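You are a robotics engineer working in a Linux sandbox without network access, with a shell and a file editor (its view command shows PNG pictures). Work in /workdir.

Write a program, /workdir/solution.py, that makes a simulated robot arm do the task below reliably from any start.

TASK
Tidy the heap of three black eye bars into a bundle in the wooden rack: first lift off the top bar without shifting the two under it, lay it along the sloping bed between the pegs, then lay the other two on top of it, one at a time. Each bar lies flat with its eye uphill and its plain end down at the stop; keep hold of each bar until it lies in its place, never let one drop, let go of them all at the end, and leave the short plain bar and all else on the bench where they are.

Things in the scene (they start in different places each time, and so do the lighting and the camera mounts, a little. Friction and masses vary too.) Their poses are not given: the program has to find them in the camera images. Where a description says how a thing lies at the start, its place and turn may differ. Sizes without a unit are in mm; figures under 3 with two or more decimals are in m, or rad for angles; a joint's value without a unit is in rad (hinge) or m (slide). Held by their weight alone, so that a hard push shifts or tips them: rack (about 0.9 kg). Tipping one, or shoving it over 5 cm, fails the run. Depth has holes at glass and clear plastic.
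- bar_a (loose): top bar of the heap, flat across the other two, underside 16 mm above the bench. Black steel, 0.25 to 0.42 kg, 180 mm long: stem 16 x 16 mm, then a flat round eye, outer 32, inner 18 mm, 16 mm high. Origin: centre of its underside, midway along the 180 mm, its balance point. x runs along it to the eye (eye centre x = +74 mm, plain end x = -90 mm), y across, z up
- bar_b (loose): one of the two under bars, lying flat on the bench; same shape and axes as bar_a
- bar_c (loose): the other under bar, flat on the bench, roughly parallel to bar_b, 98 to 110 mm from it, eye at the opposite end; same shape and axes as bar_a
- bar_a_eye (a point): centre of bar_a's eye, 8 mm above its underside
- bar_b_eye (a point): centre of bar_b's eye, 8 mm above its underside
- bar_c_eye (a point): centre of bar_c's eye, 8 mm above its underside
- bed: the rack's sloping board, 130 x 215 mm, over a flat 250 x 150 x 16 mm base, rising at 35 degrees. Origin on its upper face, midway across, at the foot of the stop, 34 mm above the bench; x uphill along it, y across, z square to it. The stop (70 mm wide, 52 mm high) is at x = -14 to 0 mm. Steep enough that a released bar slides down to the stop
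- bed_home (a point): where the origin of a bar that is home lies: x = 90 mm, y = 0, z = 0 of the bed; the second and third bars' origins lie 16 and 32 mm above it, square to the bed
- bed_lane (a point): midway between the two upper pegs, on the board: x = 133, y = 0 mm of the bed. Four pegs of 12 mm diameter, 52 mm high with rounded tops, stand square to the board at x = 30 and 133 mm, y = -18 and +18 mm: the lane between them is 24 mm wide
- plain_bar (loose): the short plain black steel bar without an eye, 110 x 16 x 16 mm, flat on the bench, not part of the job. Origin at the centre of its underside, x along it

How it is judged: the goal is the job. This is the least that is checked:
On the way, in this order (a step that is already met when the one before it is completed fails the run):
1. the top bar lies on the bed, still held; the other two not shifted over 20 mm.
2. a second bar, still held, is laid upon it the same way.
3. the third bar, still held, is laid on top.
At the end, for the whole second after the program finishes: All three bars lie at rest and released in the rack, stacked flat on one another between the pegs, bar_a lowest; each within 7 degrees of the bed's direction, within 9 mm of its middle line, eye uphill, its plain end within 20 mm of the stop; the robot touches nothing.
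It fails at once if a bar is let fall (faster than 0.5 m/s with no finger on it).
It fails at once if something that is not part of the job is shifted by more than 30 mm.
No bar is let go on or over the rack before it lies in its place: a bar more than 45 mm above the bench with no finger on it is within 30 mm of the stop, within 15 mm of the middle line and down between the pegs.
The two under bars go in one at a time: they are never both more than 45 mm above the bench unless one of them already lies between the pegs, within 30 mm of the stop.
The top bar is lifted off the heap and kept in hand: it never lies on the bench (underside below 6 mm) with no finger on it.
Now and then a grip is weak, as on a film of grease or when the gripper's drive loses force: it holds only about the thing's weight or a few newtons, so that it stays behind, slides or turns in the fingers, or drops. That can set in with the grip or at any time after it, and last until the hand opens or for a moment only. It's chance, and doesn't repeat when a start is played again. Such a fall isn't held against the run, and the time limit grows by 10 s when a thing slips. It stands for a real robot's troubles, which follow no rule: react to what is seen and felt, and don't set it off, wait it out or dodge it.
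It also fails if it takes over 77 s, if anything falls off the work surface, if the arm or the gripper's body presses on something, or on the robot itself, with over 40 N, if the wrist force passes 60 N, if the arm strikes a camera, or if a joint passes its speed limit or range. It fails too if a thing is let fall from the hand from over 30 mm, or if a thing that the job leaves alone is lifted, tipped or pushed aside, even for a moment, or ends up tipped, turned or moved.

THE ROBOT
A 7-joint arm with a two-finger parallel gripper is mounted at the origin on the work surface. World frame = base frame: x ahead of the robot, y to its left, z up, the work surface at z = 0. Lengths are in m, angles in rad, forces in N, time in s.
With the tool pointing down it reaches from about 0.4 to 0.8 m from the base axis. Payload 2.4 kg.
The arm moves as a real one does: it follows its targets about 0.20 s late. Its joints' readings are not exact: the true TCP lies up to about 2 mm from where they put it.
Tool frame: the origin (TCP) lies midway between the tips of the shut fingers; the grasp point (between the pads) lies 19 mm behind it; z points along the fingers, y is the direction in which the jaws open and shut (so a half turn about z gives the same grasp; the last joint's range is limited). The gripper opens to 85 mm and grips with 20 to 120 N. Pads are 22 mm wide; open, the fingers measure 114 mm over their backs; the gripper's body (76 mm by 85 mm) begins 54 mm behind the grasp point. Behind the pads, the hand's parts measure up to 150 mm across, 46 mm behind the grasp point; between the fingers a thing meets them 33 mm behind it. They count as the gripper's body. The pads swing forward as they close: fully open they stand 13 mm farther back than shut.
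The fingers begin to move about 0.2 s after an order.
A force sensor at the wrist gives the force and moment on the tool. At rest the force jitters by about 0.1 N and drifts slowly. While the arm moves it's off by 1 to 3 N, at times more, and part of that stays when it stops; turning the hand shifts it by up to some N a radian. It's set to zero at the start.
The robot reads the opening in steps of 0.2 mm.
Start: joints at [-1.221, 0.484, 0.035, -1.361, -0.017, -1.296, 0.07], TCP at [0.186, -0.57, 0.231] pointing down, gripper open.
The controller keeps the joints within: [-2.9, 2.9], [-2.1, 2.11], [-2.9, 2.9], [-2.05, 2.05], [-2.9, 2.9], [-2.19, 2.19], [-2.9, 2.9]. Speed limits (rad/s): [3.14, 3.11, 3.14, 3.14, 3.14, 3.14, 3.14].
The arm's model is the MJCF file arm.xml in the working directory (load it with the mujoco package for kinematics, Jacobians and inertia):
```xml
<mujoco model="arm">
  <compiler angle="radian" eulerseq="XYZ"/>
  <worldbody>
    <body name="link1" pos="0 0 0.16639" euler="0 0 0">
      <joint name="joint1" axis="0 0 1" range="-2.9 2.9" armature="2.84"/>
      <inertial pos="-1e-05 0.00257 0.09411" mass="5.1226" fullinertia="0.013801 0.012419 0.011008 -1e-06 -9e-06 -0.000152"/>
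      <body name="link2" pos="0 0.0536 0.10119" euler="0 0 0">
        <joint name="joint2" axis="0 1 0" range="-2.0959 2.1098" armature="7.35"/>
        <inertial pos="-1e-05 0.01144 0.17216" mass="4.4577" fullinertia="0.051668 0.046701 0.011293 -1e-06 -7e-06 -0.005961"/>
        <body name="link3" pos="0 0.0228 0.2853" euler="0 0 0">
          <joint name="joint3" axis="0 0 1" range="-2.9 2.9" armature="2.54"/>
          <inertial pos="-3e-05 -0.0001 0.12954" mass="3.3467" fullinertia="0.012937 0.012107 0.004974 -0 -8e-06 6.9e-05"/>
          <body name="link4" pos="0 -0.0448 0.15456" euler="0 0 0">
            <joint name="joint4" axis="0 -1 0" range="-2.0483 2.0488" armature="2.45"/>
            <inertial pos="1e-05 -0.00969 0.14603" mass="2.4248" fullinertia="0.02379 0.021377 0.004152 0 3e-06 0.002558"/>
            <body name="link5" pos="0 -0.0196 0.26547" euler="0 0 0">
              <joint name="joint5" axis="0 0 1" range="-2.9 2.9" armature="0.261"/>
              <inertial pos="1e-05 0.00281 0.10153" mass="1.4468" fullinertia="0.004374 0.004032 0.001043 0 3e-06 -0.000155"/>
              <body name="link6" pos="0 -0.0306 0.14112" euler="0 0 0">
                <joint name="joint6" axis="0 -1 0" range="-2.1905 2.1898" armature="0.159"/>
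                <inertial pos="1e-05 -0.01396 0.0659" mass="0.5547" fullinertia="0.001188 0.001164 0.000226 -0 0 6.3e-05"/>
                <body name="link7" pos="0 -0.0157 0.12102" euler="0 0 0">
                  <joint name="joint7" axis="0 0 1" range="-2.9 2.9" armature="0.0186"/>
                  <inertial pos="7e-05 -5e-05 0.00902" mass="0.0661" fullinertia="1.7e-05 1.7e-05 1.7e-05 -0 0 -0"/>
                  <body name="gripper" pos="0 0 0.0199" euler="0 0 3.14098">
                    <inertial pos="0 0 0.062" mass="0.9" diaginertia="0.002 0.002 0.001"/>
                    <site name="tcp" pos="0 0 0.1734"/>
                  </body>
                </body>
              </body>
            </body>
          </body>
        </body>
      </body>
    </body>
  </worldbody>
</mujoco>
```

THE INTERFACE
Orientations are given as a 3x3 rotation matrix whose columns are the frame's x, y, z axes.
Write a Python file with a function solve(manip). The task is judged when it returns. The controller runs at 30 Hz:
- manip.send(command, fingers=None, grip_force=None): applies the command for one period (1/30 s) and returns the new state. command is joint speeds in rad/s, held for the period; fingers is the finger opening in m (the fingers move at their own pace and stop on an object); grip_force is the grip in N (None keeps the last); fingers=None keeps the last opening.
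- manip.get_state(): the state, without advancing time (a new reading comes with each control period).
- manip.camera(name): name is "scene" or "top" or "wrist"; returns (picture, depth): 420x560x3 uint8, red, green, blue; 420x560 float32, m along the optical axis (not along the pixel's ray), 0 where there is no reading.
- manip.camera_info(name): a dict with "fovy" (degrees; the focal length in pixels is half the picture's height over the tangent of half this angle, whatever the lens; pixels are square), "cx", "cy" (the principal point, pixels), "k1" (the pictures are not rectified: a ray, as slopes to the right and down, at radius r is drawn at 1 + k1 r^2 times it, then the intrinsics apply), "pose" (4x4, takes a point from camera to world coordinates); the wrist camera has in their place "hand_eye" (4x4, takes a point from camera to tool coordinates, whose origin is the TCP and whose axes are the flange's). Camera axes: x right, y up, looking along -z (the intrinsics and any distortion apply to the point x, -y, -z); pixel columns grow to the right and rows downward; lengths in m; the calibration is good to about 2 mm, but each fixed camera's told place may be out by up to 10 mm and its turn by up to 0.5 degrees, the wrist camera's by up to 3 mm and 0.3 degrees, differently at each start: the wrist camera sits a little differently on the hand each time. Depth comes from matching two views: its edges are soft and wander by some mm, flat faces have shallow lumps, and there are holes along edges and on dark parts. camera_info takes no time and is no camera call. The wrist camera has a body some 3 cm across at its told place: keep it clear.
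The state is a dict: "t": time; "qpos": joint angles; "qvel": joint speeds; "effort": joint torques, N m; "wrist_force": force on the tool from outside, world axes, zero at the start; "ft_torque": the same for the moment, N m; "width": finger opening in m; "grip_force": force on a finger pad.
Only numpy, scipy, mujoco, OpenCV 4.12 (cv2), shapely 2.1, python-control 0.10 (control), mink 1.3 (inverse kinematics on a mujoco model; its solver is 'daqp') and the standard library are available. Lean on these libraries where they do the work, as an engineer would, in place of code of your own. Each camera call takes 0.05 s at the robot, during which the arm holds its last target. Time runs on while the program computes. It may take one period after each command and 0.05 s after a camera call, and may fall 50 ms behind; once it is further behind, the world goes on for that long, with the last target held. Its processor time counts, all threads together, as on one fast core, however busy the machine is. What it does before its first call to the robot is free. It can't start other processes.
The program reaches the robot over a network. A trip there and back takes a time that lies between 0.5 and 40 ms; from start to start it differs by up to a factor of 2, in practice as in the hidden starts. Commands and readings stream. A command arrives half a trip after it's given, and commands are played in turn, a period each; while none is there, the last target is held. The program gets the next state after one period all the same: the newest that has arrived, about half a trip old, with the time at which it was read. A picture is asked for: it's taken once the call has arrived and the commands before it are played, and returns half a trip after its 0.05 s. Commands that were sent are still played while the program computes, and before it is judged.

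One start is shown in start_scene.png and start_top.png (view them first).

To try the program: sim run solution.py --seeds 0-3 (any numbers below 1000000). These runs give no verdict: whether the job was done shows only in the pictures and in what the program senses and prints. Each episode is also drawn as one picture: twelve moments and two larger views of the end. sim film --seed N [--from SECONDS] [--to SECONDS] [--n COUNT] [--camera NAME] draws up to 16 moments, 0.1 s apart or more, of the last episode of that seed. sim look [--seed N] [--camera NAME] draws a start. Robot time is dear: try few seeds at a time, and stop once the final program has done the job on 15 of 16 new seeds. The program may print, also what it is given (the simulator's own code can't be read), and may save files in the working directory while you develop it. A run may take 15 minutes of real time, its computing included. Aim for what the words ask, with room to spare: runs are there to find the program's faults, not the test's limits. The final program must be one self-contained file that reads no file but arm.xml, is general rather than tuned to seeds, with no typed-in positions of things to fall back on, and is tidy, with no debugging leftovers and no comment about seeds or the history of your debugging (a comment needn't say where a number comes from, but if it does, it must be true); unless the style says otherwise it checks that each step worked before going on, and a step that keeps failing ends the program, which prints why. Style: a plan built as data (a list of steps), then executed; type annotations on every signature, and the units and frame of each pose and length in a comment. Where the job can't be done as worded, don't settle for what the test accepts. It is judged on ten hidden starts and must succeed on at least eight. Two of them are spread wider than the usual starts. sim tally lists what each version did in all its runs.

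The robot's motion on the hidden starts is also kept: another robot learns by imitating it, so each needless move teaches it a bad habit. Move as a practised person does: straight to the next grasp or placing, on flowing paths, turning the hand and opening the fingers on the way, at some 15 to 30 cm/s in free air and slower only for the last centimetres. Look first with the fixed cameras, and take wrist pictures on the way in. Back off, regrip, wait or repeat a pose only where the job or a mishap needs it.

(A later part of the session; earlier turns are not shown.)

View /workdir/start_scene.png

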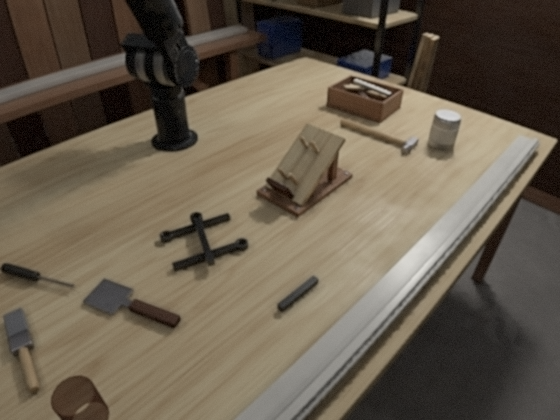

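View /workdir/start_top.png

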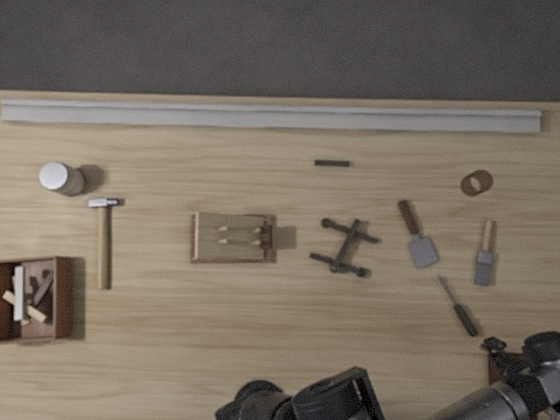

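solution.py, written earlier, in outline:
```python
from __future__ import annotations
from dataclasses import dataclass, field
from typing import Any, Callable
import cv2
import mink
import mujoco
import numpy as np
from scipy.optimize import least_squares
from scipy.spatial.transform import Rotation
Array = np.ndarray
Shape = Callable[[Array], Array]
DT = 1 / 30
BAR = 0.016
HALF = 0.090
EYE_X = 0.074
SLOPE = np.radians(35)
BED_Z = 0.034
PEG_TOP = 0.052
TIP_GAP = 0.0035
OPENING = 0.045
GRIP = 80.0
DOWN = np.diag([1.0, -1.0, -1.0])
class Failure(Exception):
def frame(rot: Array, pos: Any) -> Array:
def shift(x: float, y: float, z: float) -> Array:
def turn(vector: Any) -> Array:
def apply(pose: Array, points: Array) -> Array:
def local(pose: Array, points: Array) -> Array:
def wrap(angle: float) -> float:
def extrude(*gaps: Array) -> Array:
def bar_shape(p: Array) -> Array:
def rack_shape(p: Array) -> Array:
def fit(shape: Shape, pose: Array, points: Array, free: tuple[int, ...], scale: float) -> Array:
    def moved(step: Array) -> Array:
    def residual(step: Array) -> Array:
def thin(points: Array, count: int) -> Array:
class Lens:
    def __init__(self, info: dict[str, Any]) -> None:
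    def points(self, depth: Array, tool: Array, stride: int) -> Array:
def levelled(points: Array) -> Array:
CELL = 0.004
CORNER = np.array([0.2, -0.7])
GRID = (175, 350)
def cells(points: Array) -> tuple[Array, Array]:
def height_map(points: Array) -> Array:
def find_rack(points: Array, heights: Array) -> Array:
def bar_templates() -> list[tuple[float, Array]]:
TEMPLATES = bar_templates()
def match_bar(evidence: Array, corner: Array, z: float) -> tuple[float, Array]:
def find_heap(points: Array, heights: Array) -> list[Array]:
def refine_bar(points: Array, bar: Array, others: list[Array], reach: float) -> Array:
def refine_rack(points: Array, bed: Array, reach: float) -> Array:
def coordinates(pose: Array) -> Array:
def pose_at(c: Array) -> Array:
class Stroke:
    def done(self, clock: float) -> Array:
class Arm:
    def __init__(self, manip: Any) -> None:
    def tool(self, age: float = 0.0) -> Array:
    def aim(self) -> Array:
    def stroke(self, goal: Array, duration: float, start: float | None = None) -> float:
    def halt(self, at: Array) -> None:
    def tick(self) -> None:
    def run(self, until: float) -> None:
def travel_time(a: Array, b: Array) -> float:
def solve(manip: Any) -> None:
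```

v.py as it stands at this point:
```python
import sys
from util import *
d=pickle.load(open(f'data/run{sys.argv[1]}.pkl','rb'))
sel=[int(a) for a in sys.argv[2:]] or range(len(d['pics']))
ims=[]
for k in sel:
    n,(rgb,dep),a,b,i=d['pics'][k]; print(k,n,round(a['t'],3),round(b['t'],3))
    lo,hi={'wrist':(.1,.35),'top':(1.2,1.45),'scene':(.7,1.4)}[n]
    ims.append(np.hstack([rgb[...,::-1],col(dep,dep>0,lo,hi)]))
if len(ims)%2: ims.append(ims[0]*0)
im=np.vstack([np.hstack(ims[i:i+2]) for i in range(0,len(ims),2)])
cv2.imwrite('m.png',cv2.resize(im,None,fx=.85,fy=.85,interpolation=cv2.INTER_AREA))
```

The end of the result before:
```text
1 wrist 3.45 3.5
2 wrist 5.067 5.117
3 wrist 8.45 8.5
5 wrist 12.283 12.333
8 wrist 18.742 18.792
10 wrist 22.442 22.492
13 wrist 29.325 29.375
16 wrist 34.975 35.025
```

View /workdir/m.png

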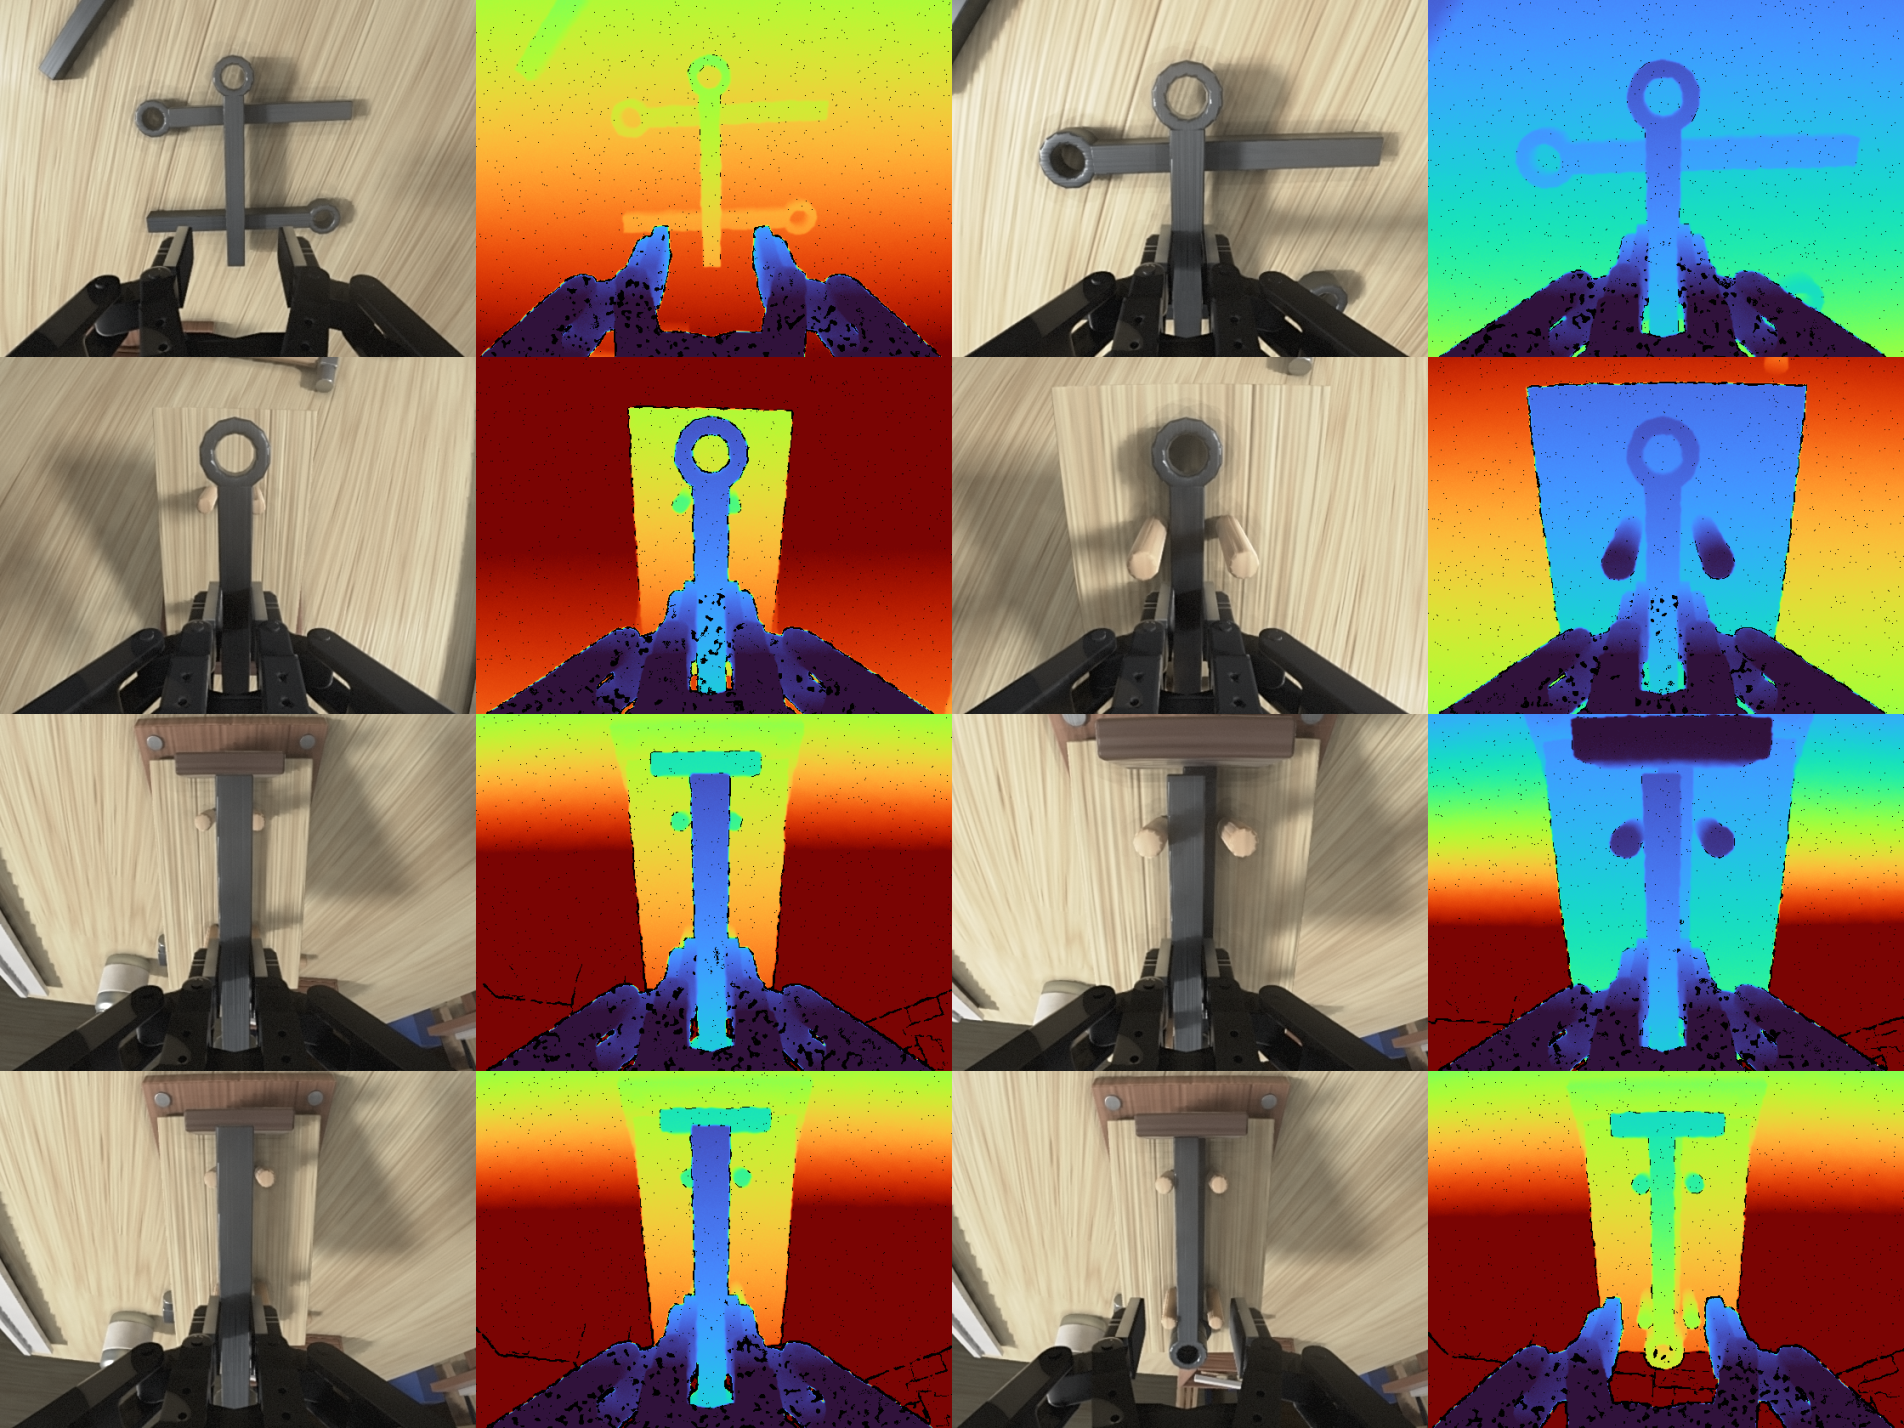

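```bash
cd /workdir; cat > pl.py <<'E'
import sys,pickle,numpy as np,mujoco,matplotlib; matplotlib.use('Agg'); import matplotlib.pyplot as plt
d=pickle.load(open(f'data/run{sys.argv[1]}.pkl','rb')); L=d['log']
m=mujoco.MjModel.from_xml_path('arm.xml'); D=mujoco.MjData(m)
def fk(q): D.qpos[:]=q; mujoco.mj_kinematics(m,D); return D.site_xpos[0].copy()
g=lambda k:np.array([l[2][k] for l in L]); t=g('t')
qt=d['pics'][0][2]['qpos']+np.cumsum([l[0] for l in L],0)/30
P=np.array([fk(q) for q in g('qpos')]); T=np.array([fk(q) for q in qt])
f,a=plt.subplots(7,1,figsize=(18,14),sharex=True)
a[0].plot(t,P); a[0].plot(t,T,':')
a[1].plot(t[1:],np.linalg.norm(np.diff(P,axis=0),axis=1)/np.maximum(np.diff(t),1e-3)); a[1].set_ylim(0,.45)
a[2].plot(t[6:],(P[6:]-T[:-6])*1e3); a[2].set_ylim(-6,6)
a[3].plot(t,g('wrist_force')); a[4].plot(t,g('ft_torque')); a[5].plot(t,g('width')*1e3); a[5].plot(t,g('grip_force')); a[6].plot(t,g('qpos'))
for x in a: x.grid()
for p in d['pics']: a[1].axvline(p[2]['t'],c='r',lw=.5)
if len(sys.argv)>2: a[0].set_xlim(float(sys.argv[2]),float(sys.argv[3]))
plt.tight_layout(); plt.savefig('m.png',dpi=95)
E
python pl.py 0 0 25
```

View /workdir/m.png

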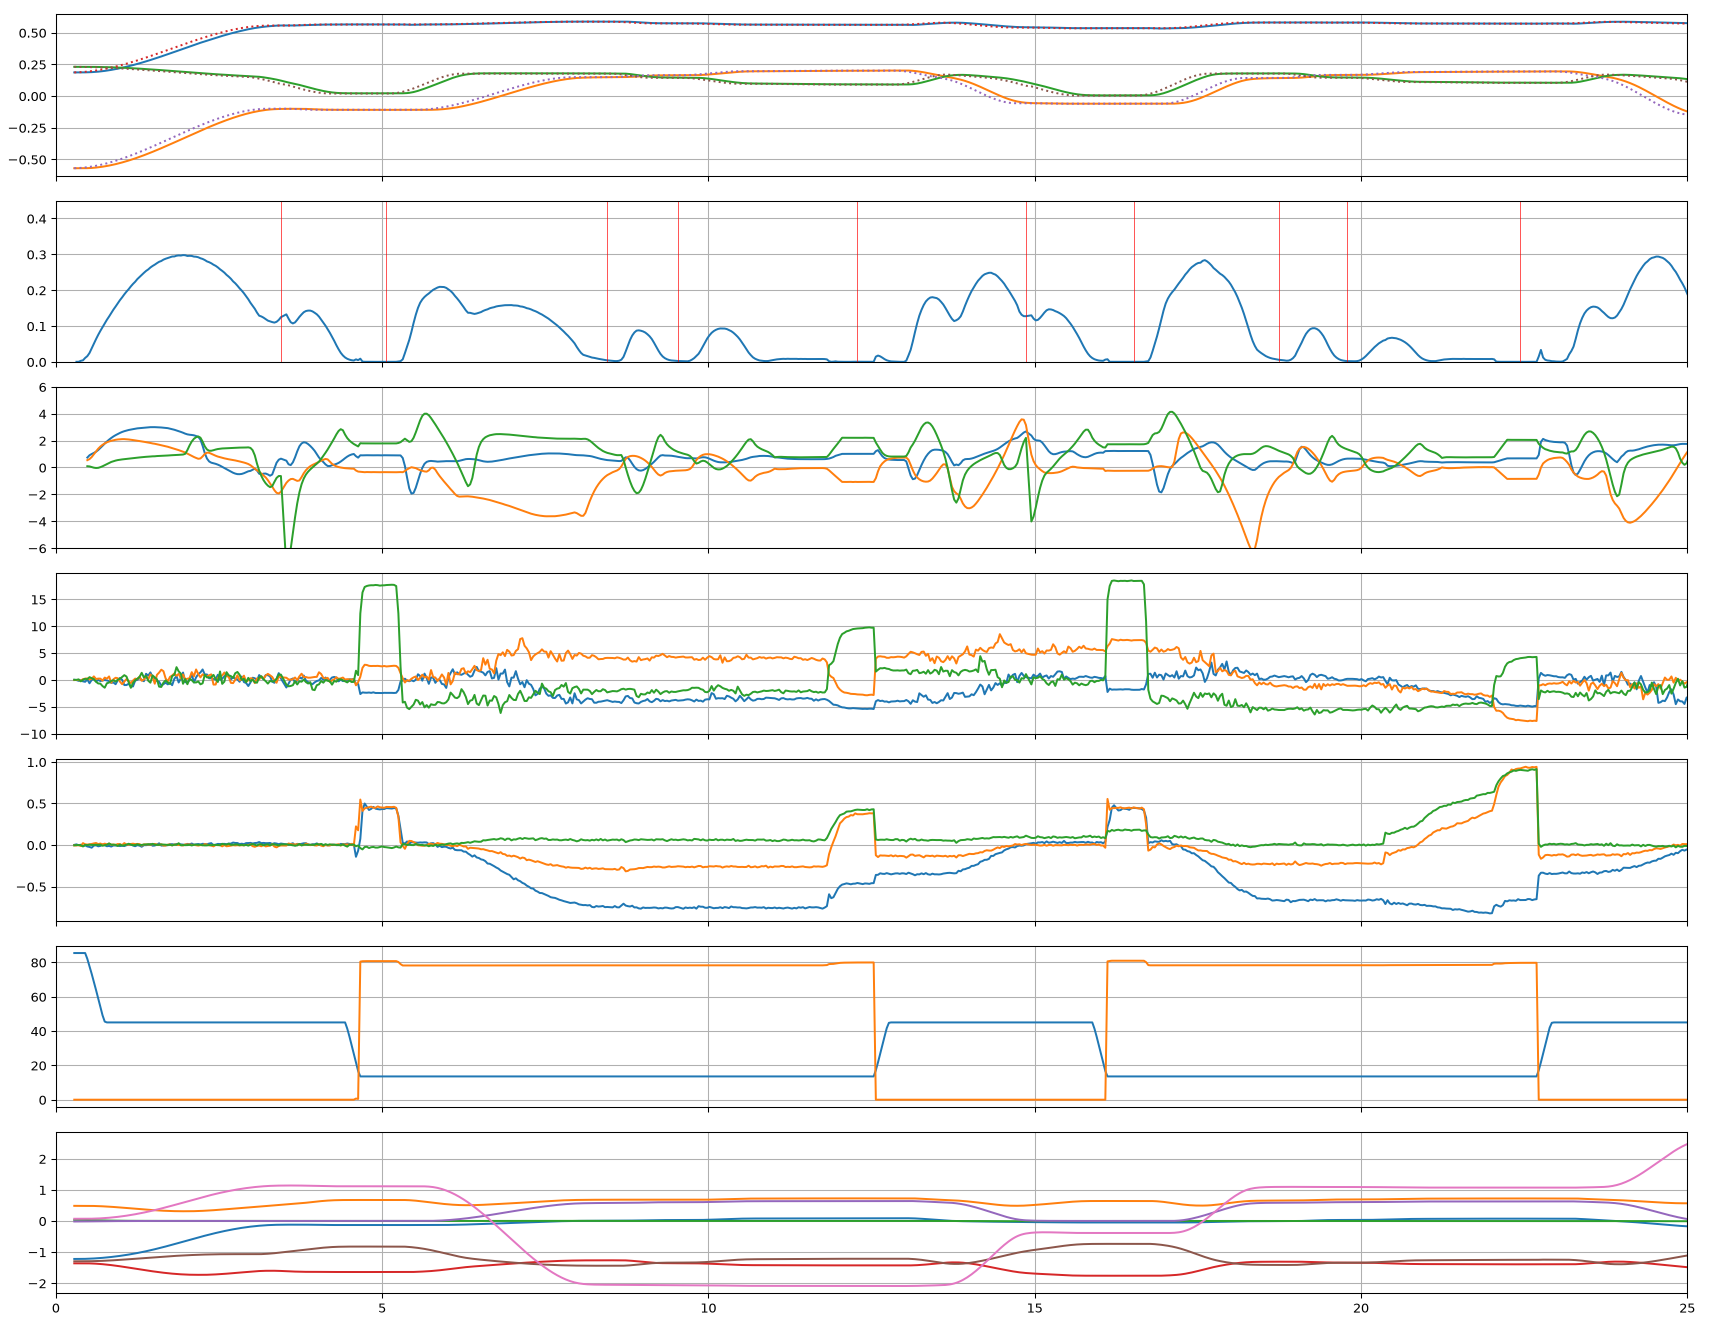

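```bash
cd /workdir; cat > t3.py <<'E'
from solution import *
import pickle,matplotlib; matplotlib.use('Agg'); import matplotlib.pyplot as plt
np.set_printoptions(precision=2,suppress=True,linewidth=150)
d=pickle.load(open('data/run0.pkl','rb')); L=d['log']; W=Lens(d['info']['wrist'])
m=mujoco.MjModel.from_xml_path('arm.xml'); C=mink.Configuration(m)
def fk(q): C.update(q); return C.get_transform_frame_to_world('tcp','site').as_matrix()
qt=d['pics'][0][2]['qpos']+np.cumsum([l[0] for l in L],0)/30
for k,(n,(rgb,dep),a,b,i) in enumerate(d['pics']):
    if k==0: print((b['qpos']-a['qpos'])*1e3,(L[1][2]['qpos']-a['qpos'])*1e3); continue
    T=fk(b['qpos']); v=(fk(b['qpos']+b['qvel']*1e-3)-T)[:3,3]*1e3
    p=W.points(dep,T,2); low=p[abs(p[:,2])<.008]; low=low[np.linalg.norm(low[:,:2]-T[:2,3],axis=1)<.3]
    c=np.linalg.lstsq(np.c_[low[:,:2]-T[:2,3],np.ones(len(low))],low[:,2],rcond=None)[0]
    print(k,'v',v*1e3,'plane',c*1e3,'qerr',(b['qpos']-qt[i-1])*1e3)
P=Lens(d['info']['top']).points(d['pics'][0][1][1],np.eye(4),1); P=levelled(P[cells(P)[1]]); bed=find_rack(P,height_map(P))
f,ax=plt.subplots(3,3,figsize=(19,13))
for r,k in enumerate((4,9,16)):
    n,(rgb,dep),a,b,i=d['pics'][k]; T=fk(b['qpos']); p=W.points(dep,T,1); bed=refine_rack(p,bed,.02);bed=refine_rack(p,bed,.01)
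    q=local(bed,p)*1e3; q=q[(abs(q[:,0]-90)<160)&(abs(q[:,1])<90)&(q[:,2]<130)&(q[:,2]>-60)][::2]
    ax[r,0].scatter(q[:,0],q[:,2],c=abs(q[:,1]),s=.3); s=q[(q[:,2]>-4)&(q[:,2]<56)]; ax[r,1].scatter(s[:,0],s[:,1],c=s[:,2],s=.3)
    q=local(T,p)*1e3; q=q[(abs(q[:,0])<130)&(abs(q[:,1])<80)&(q[:,2]<10)]; ax[r,2].scatter(q[:,1 if r else 0],q[:,2],c=abs(q[:,0 if r else 1]),s=.3)
for a in ax.ravel(): a.set_aspect(1); a.grid()
plt.tight_layout(); plt.savefig('m.png',dpi=95)
E
python t3.py
```

View /workdir/m.png

```text
[ 0. -0. -0. -0.  0. -0.  0.] [-0.01 -0.01 -0.   -0.   -0.01 -0.01 -0.  ]
1 v [  -2.75    7.22 -135.23] plane [ 3.76  3.68 -5.75] qerr [ -2.49 -26.24   0.12  17.07   0.22 -39.92  -1.97]
2 v [ 0.47 -0.22  0.19] plane [4.46 2.81 0.62] qerr [ 0.03 -2.5  -0.22  1.08 -0.49 -0.98  0.14]
3 v [ 0.05  2.83 -0.59] plane [4.04 2.21 0.44] qerr [-0.63 -1.63  0.41  0.59 -0.92  0.33  0.74]
4 v [-1.25  0.04 -1.99] plane [3.9  1.64 0.37] qerr [-0.22 -1.04 -0.15  1.53 -0.2  -0.44  0.04]
5 v [-0.1  -0.3   0.03] plane [3.79 1.33 0.37] qerr [-1.72 -2.63 -0.3   1.93 -0.61 -2.54  0.03]
6 v [  -3.88  -28.5  -128.51] plane [ 4.64 -1.34 -5.33] qerr [  1.6  -28.44  -3.58  25.09  11.32 -50.46 -30.24]
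7 v [-0.16 -0.31 -0.31] plane [1.59 0.92 0.72] qerr [ 0.17 -2.41 -0.29  1.44 -0.53 -0.89 -0.46]
8 v [ 0.46  3.61 -1.76] plane [5.51 2.73 0.71] qerr [-0.47 -2.02  0.11  0.37 -0.95  0.3  -0.87]
9 v [-0.35  0.88 -2.25] plane [5.64 3.23 0.61] qerr [-0.41 -1.51  0.02  1.22 -0.24 -0.44  0.08]
10 v [-0.02  0.21 -0.1 ] plane [5.35 3.27 0.63] qerr [-1.42 -2.29 -0.04  1.92 -0.78 -2.91  0.13]
11 v [  -1.82  -31.   -127.55] plane [ 7.3  -1.17 -5.49] qerr [  2.26 -26.73  -4.67  22.     7.75 -45.93 -20.09]
12 v [-0.07  0.43 -0.39] plane [5.11 0.42 0.57] qerr [ 0.31 -2.43  0.11  1.29 -0.41 -1.21  0.04]
13 v [-0.46  2.93 -1.48] plane [5.88 2.84 0.74] qerr [-1.1  -1.86  0.85  0.46 -1.25  0.38  0.8 ]
14 v [-0.88  0.84 -1.32] plane [5.53 3.22 0.59] qerr [-0.42 -1.38 -0.21  1.36 -0.24 -0.44  0.1 ]
15 v [ 0.09 -0.31 -0.08] plane [5.52 2.9  0.66] qerr [-1.4  -2.3  -0.26  2.11 -0.63 -2.52  0.05]
16 v [ 0.24 -0.65  1.07] plane [5.91 2.79 0.83] qerr [ 0.35 -0.86 -0.11  0.66 -0.03  0.09 -0.02]
```

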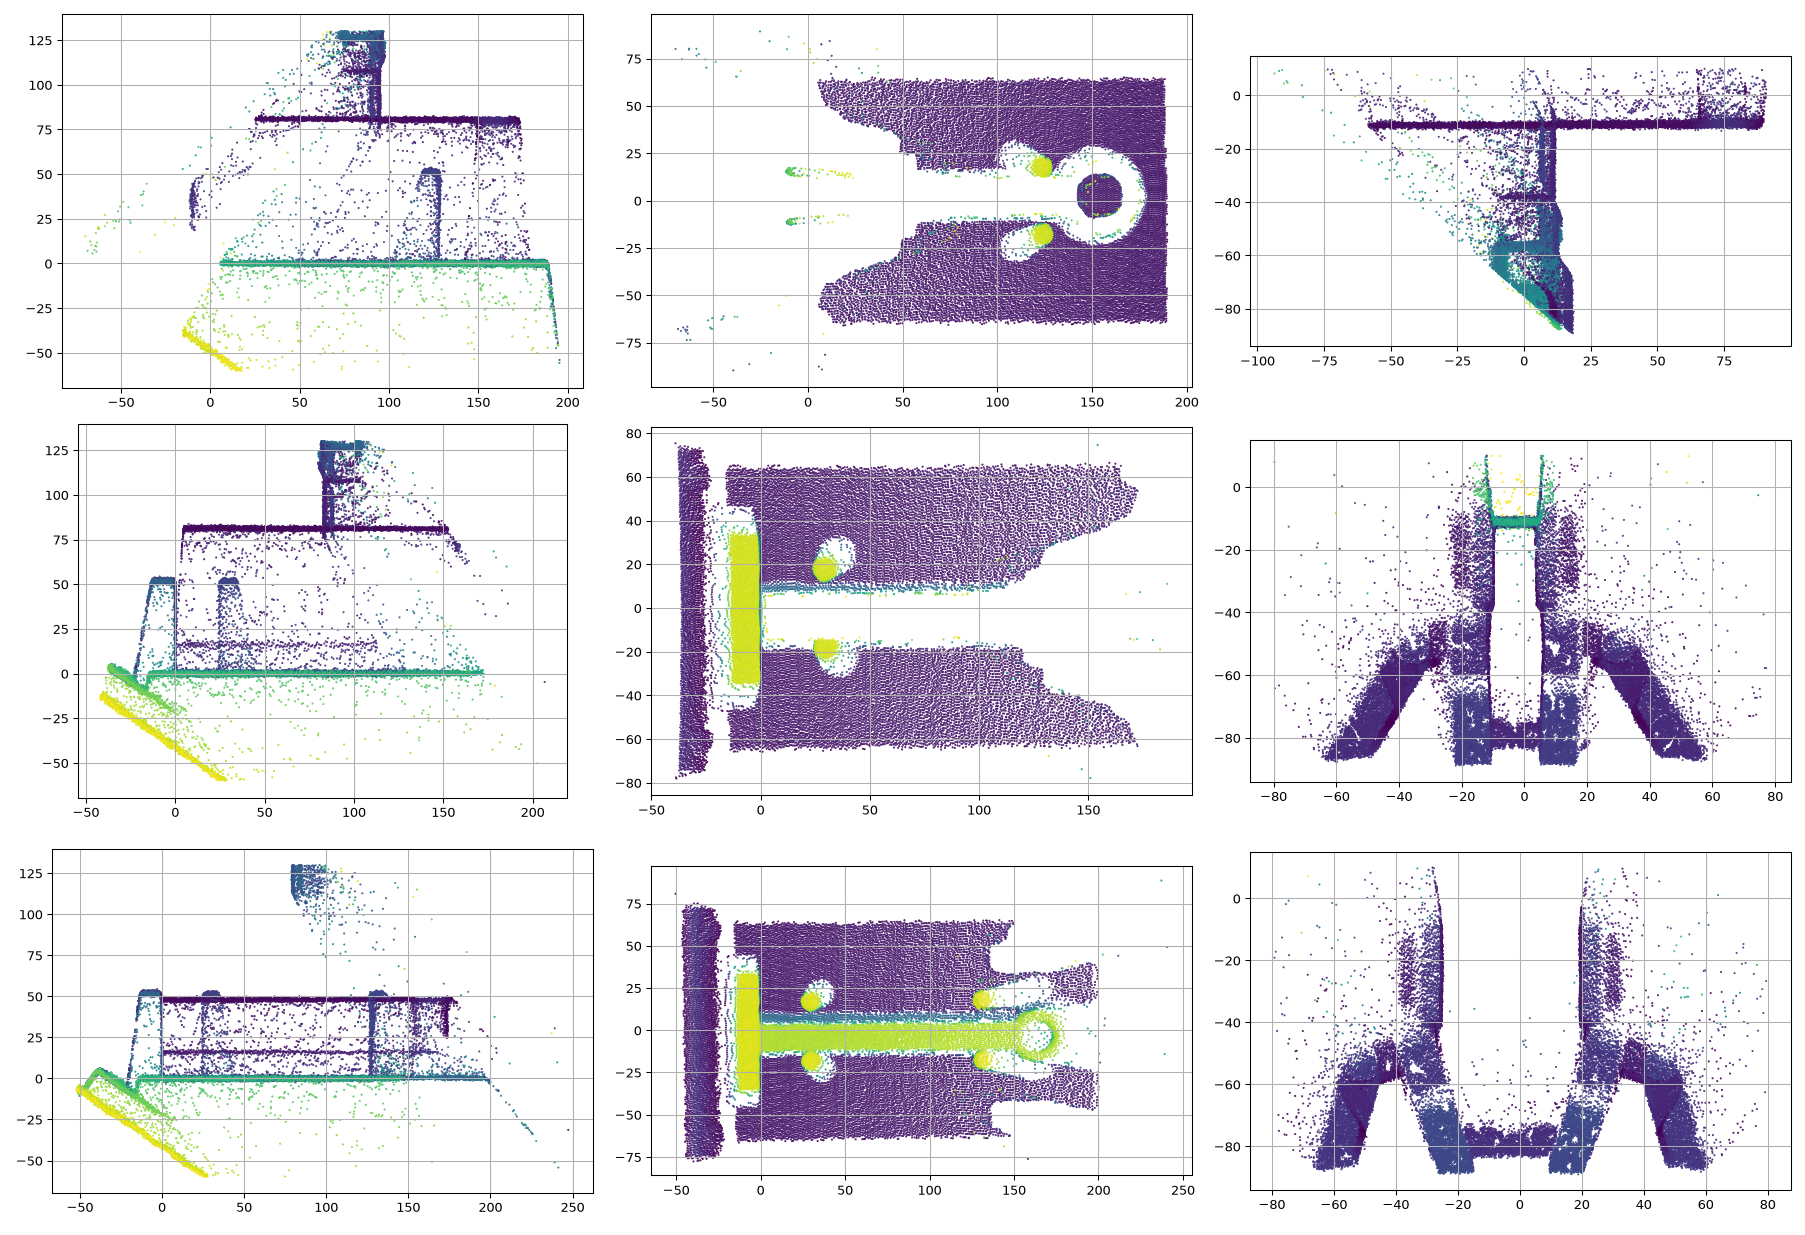

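```bash
cd /workdir; cat > t4.py <<'E'
from solution import *
import pickle
np.set_printoptions(precision=2,suppress=True,linewidth=150)
class M:
    def get_state(s): return dict(qpos=np.array([-1.221, 0.484, 0.035, -1.361, -0.017, -1.296, 0.07]),qvel=np.zeros(7))
    def send(s,*a,**k): return s.get_state()
for i in (7,8,9,11):
    d=pickle.load(open(f'data/cap{i}.pkl','rb')); info,fr=d['top']
    p=Lens(info).points(fr[0][1],np.eye(4),1); p=levelled(p[cells(p)[1]]); bed=find_rack(p,height_map(p)); print(i,bed[:2,3],np.degrees(np.arctan2(bed[1,0],bed[0,0])))
for x,y,yaw in [(.457,.02,70),(.43,0,65),(.45,.1,70),(.43,.1,65),(.45,0,110),(.72,0,110),(.76,.2,115),(.76,0,115),(.74,.25,65)]:
  for fl in (0,np.pi):
   for lean in (0,.2):
    bed=frame(Rotation.from_euler('ZY',[np.radians(yaw),-SLOPE]).as_matrix(),(x,y,.034)); a=Arm(M()); r=[]
    for h in (.11,0):
        g=bed@shift(.09,0,h)@frame(turn((0,lean,0))@turn((0,0,fl))@DOWN,(0,0,0)); a.run(a.stroke(coordinates(g),3)+.2)
        T=a.target.get_transform_frame_to_world('tcp','site').as_matrix(); r+=[np.linalg.norm((T-g)[:3,3])*1e3,np.degrees(Rotation.from_matrix(T[:3,:3].T@g[:3,:3]).magnitude())]
    print(x,y,yaw,round(fl),lean,np.array(r),a.target.q)
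E
python t4.py
```

```text
7 [0.48 0.01] 80.00442776532181
8 [0.45 0.1 ] 100.16198340487517
9 [0.72 0.  ] 99.87219526127537
11 [0.46 0.02] 71.27716213217869
0.457 0.02 70 0 0 [0. 0. 0. 0.] [-0.15  0.42  0.   -1.98  0.88 -0.82 -2.02]
0.457 0.02 70 0 0.2 [0. 0. 0. 0.] [-0.01  0.39  0.   -1.96  0.59 -0.75 -1.65]
0.457 0.02 70 3 0 [0. 0. 0. 0.] [-0.15  0.42  0.   -1.98  0.88 -0.82  1.12]
0.457 0.02 70 3 0.2 [0. 0. 0. 0.] [-0.01  0.39  0.   -1.96  0.59 -0.75  1.49]
0.43 0 65 0 0 [0.07 0.01 0.19 0.04] [ 0.06  0.46 -0.33 -2.    1.05 -0.89 -2.13]
0.43 0 65 0 0.2 [0.   0.   0.08 0.02] [ 0.08  0.37 -0.16 -2.    0.68 -0.74 -1.7 ]
0.43 0 65 3 0 [0.07 0.01 0.19 0.04] [ 0.06  0.46 -0.33 -2.    1.05 -0.89  1.01]
0.43 0 65 3 0.2 [0.   0.   0.08 0.02] [ 0.08  0.37 -0.16 -2.    0.68 -0.74  1.44]
0.45 0.1 70 0 0 [0.02 0.   0.05 0.01] [ 0.1   0.42 -0.08 -2.    0.98 -0.74 -1.95]
0.45 0.1 70 0 0.2 [0. 0. 0. 0.] [ 0.18  0.38  0.   -1.97  0.59 -0.67 -1.49]
0.45 0.1 70 3 0 [0.02 0.   0.05 0.01] [ 0.1   0.42 -0.08 -2.    0.98 -0.74  1.19]
0.45 0.1 70 3 0.2 [0. 0. 0. 0.] [ 0.18  0.38  0.   -1.97  0.59 -0.67  1.65]
0.43 0.1 65 0 0 [0.31 0.06 0.31 0.06] [ 0.43  0.49 -0.48 -2.    1.21 -0.82 -2.03]
0.43 0.1 65 0 0.2 [0.1  0.02 0.07 0.01] [ 0.31  0.37 -0.15 -2.    0.68 -0.64 -1.47]
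0.43 0.1 65 3 0 [0.31 0.06 0.31 0.06] [ 0.43  0.49 -0.48 -2.    1.21 -0.82  1.11]
0.43 0.1 65 3 0.2 [0.1  0.02 0.07 0.01] [ 0.31  0.37 -0.15 -2.    0.68 -0.64  1.67]
0.45 0 110 0 0 [0. 0. 0. 0.] [-0.15  0.53  0.   -1.81  0.58 -1.18 -2.4 ]
0.45 0 110 0 0.2 [0. 0. 0. 0.] [-0.04  0.44  0.   -1.89  0.45 -1.03 -2.23]
0.45 0 110 3 0 [0. 0. 0. 0.] [-0.15  0.53  0.   -1.81  0.58 -1.18  0.74]
0.45 0 110 3 0.2 [0. 0. 0. 0.] [-0.04  0.44  0.   -1.89  0.45 -1.03  0.91]
0.72 0 110 0 0 [0. 0. 0. 0.] [-0.1   1.05 -0.   -0.82  0.54 -1.56 -2.1 ]
0.72 0 110 0 0.2 [0. 0. 0. 0.] [-0.02  0.96 -0.   -0.94  0.39 -1.41 -2.04]
0.72 0 110 3 0 [0. 0. 0. 0.] [-0.1   1.05 -0.   -0.82  0.54 -1.56  1.04]
0.72 0 110 3 0.2 [0. 0. 0. 0.] [-0.02  0.96 -0.   -0.94  0.39 -1.41  1.1 ]
0.76 0.2 115 0 0 [1.41 0.11 0.   0.  ] [ 0.16  1.21 -0.   -0.49  0.59 -1.62 -1.87]
0.76 0.2 115 0 0.2 [0. 0. 0. 0.] [ 0.23  1.13 -0.   -0.6   0.4  -1.51 -1.82]
0.76 0.2 115 3 0 [1.41 0.11 0.   0.  ] [ 0.16  1.21 -0.   -0.49  0.59 -1.62  1.27]
0.76 0.2 115 3 0.2 [0. 0. 0. 0.] [ 0.23  1.13 -0.   -0.6   0.4  -1.51  1.32]
0.76 0 115 0 0 [5.61 1.32 0.12 0.01] [-0.25  1.81 -0.44  0.76  1.17 -2.14 -1.58]
0.76 0 115 0 0.2 [0. 0. 0. 0.] [-0.02  1.08 -0.   -0.7   0.37 -1.55 -2.07]
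0.76 0 115 3 0 [5.49 1.33 0.12 0.01] [-0.25  1.81 -0.44  0.76  1.17 -2.14  1.56]
0.76 0 115 3 0.2 [0. 0. 0. 0.] [-0.02  1.08 -0.   -0.7   0.37 -1.55  1.07]
0.74 0.25 65 0 0 [0. 0. 0. 0.] [ 0.25  0.92  0.   -1.07  0.63 -0.84 -1.24]
0.74 0.25 65 0 0.2 [0. 0. 0. 0.] [ 0.32  0.97  0.   -0.91  0.35 -1.   -0.97]
0.74 0.25 65 3 0 [0. 0. 0. 0.] [ 0.25  0.92  0.   -1.07  0.63 -0.84  1.9 ]
0.74 0.25 65 3 0.2 [0. 0. 0. 0.] [ 0.32  0.97  0.   -0.91  0.35 -1.    2.17]
```

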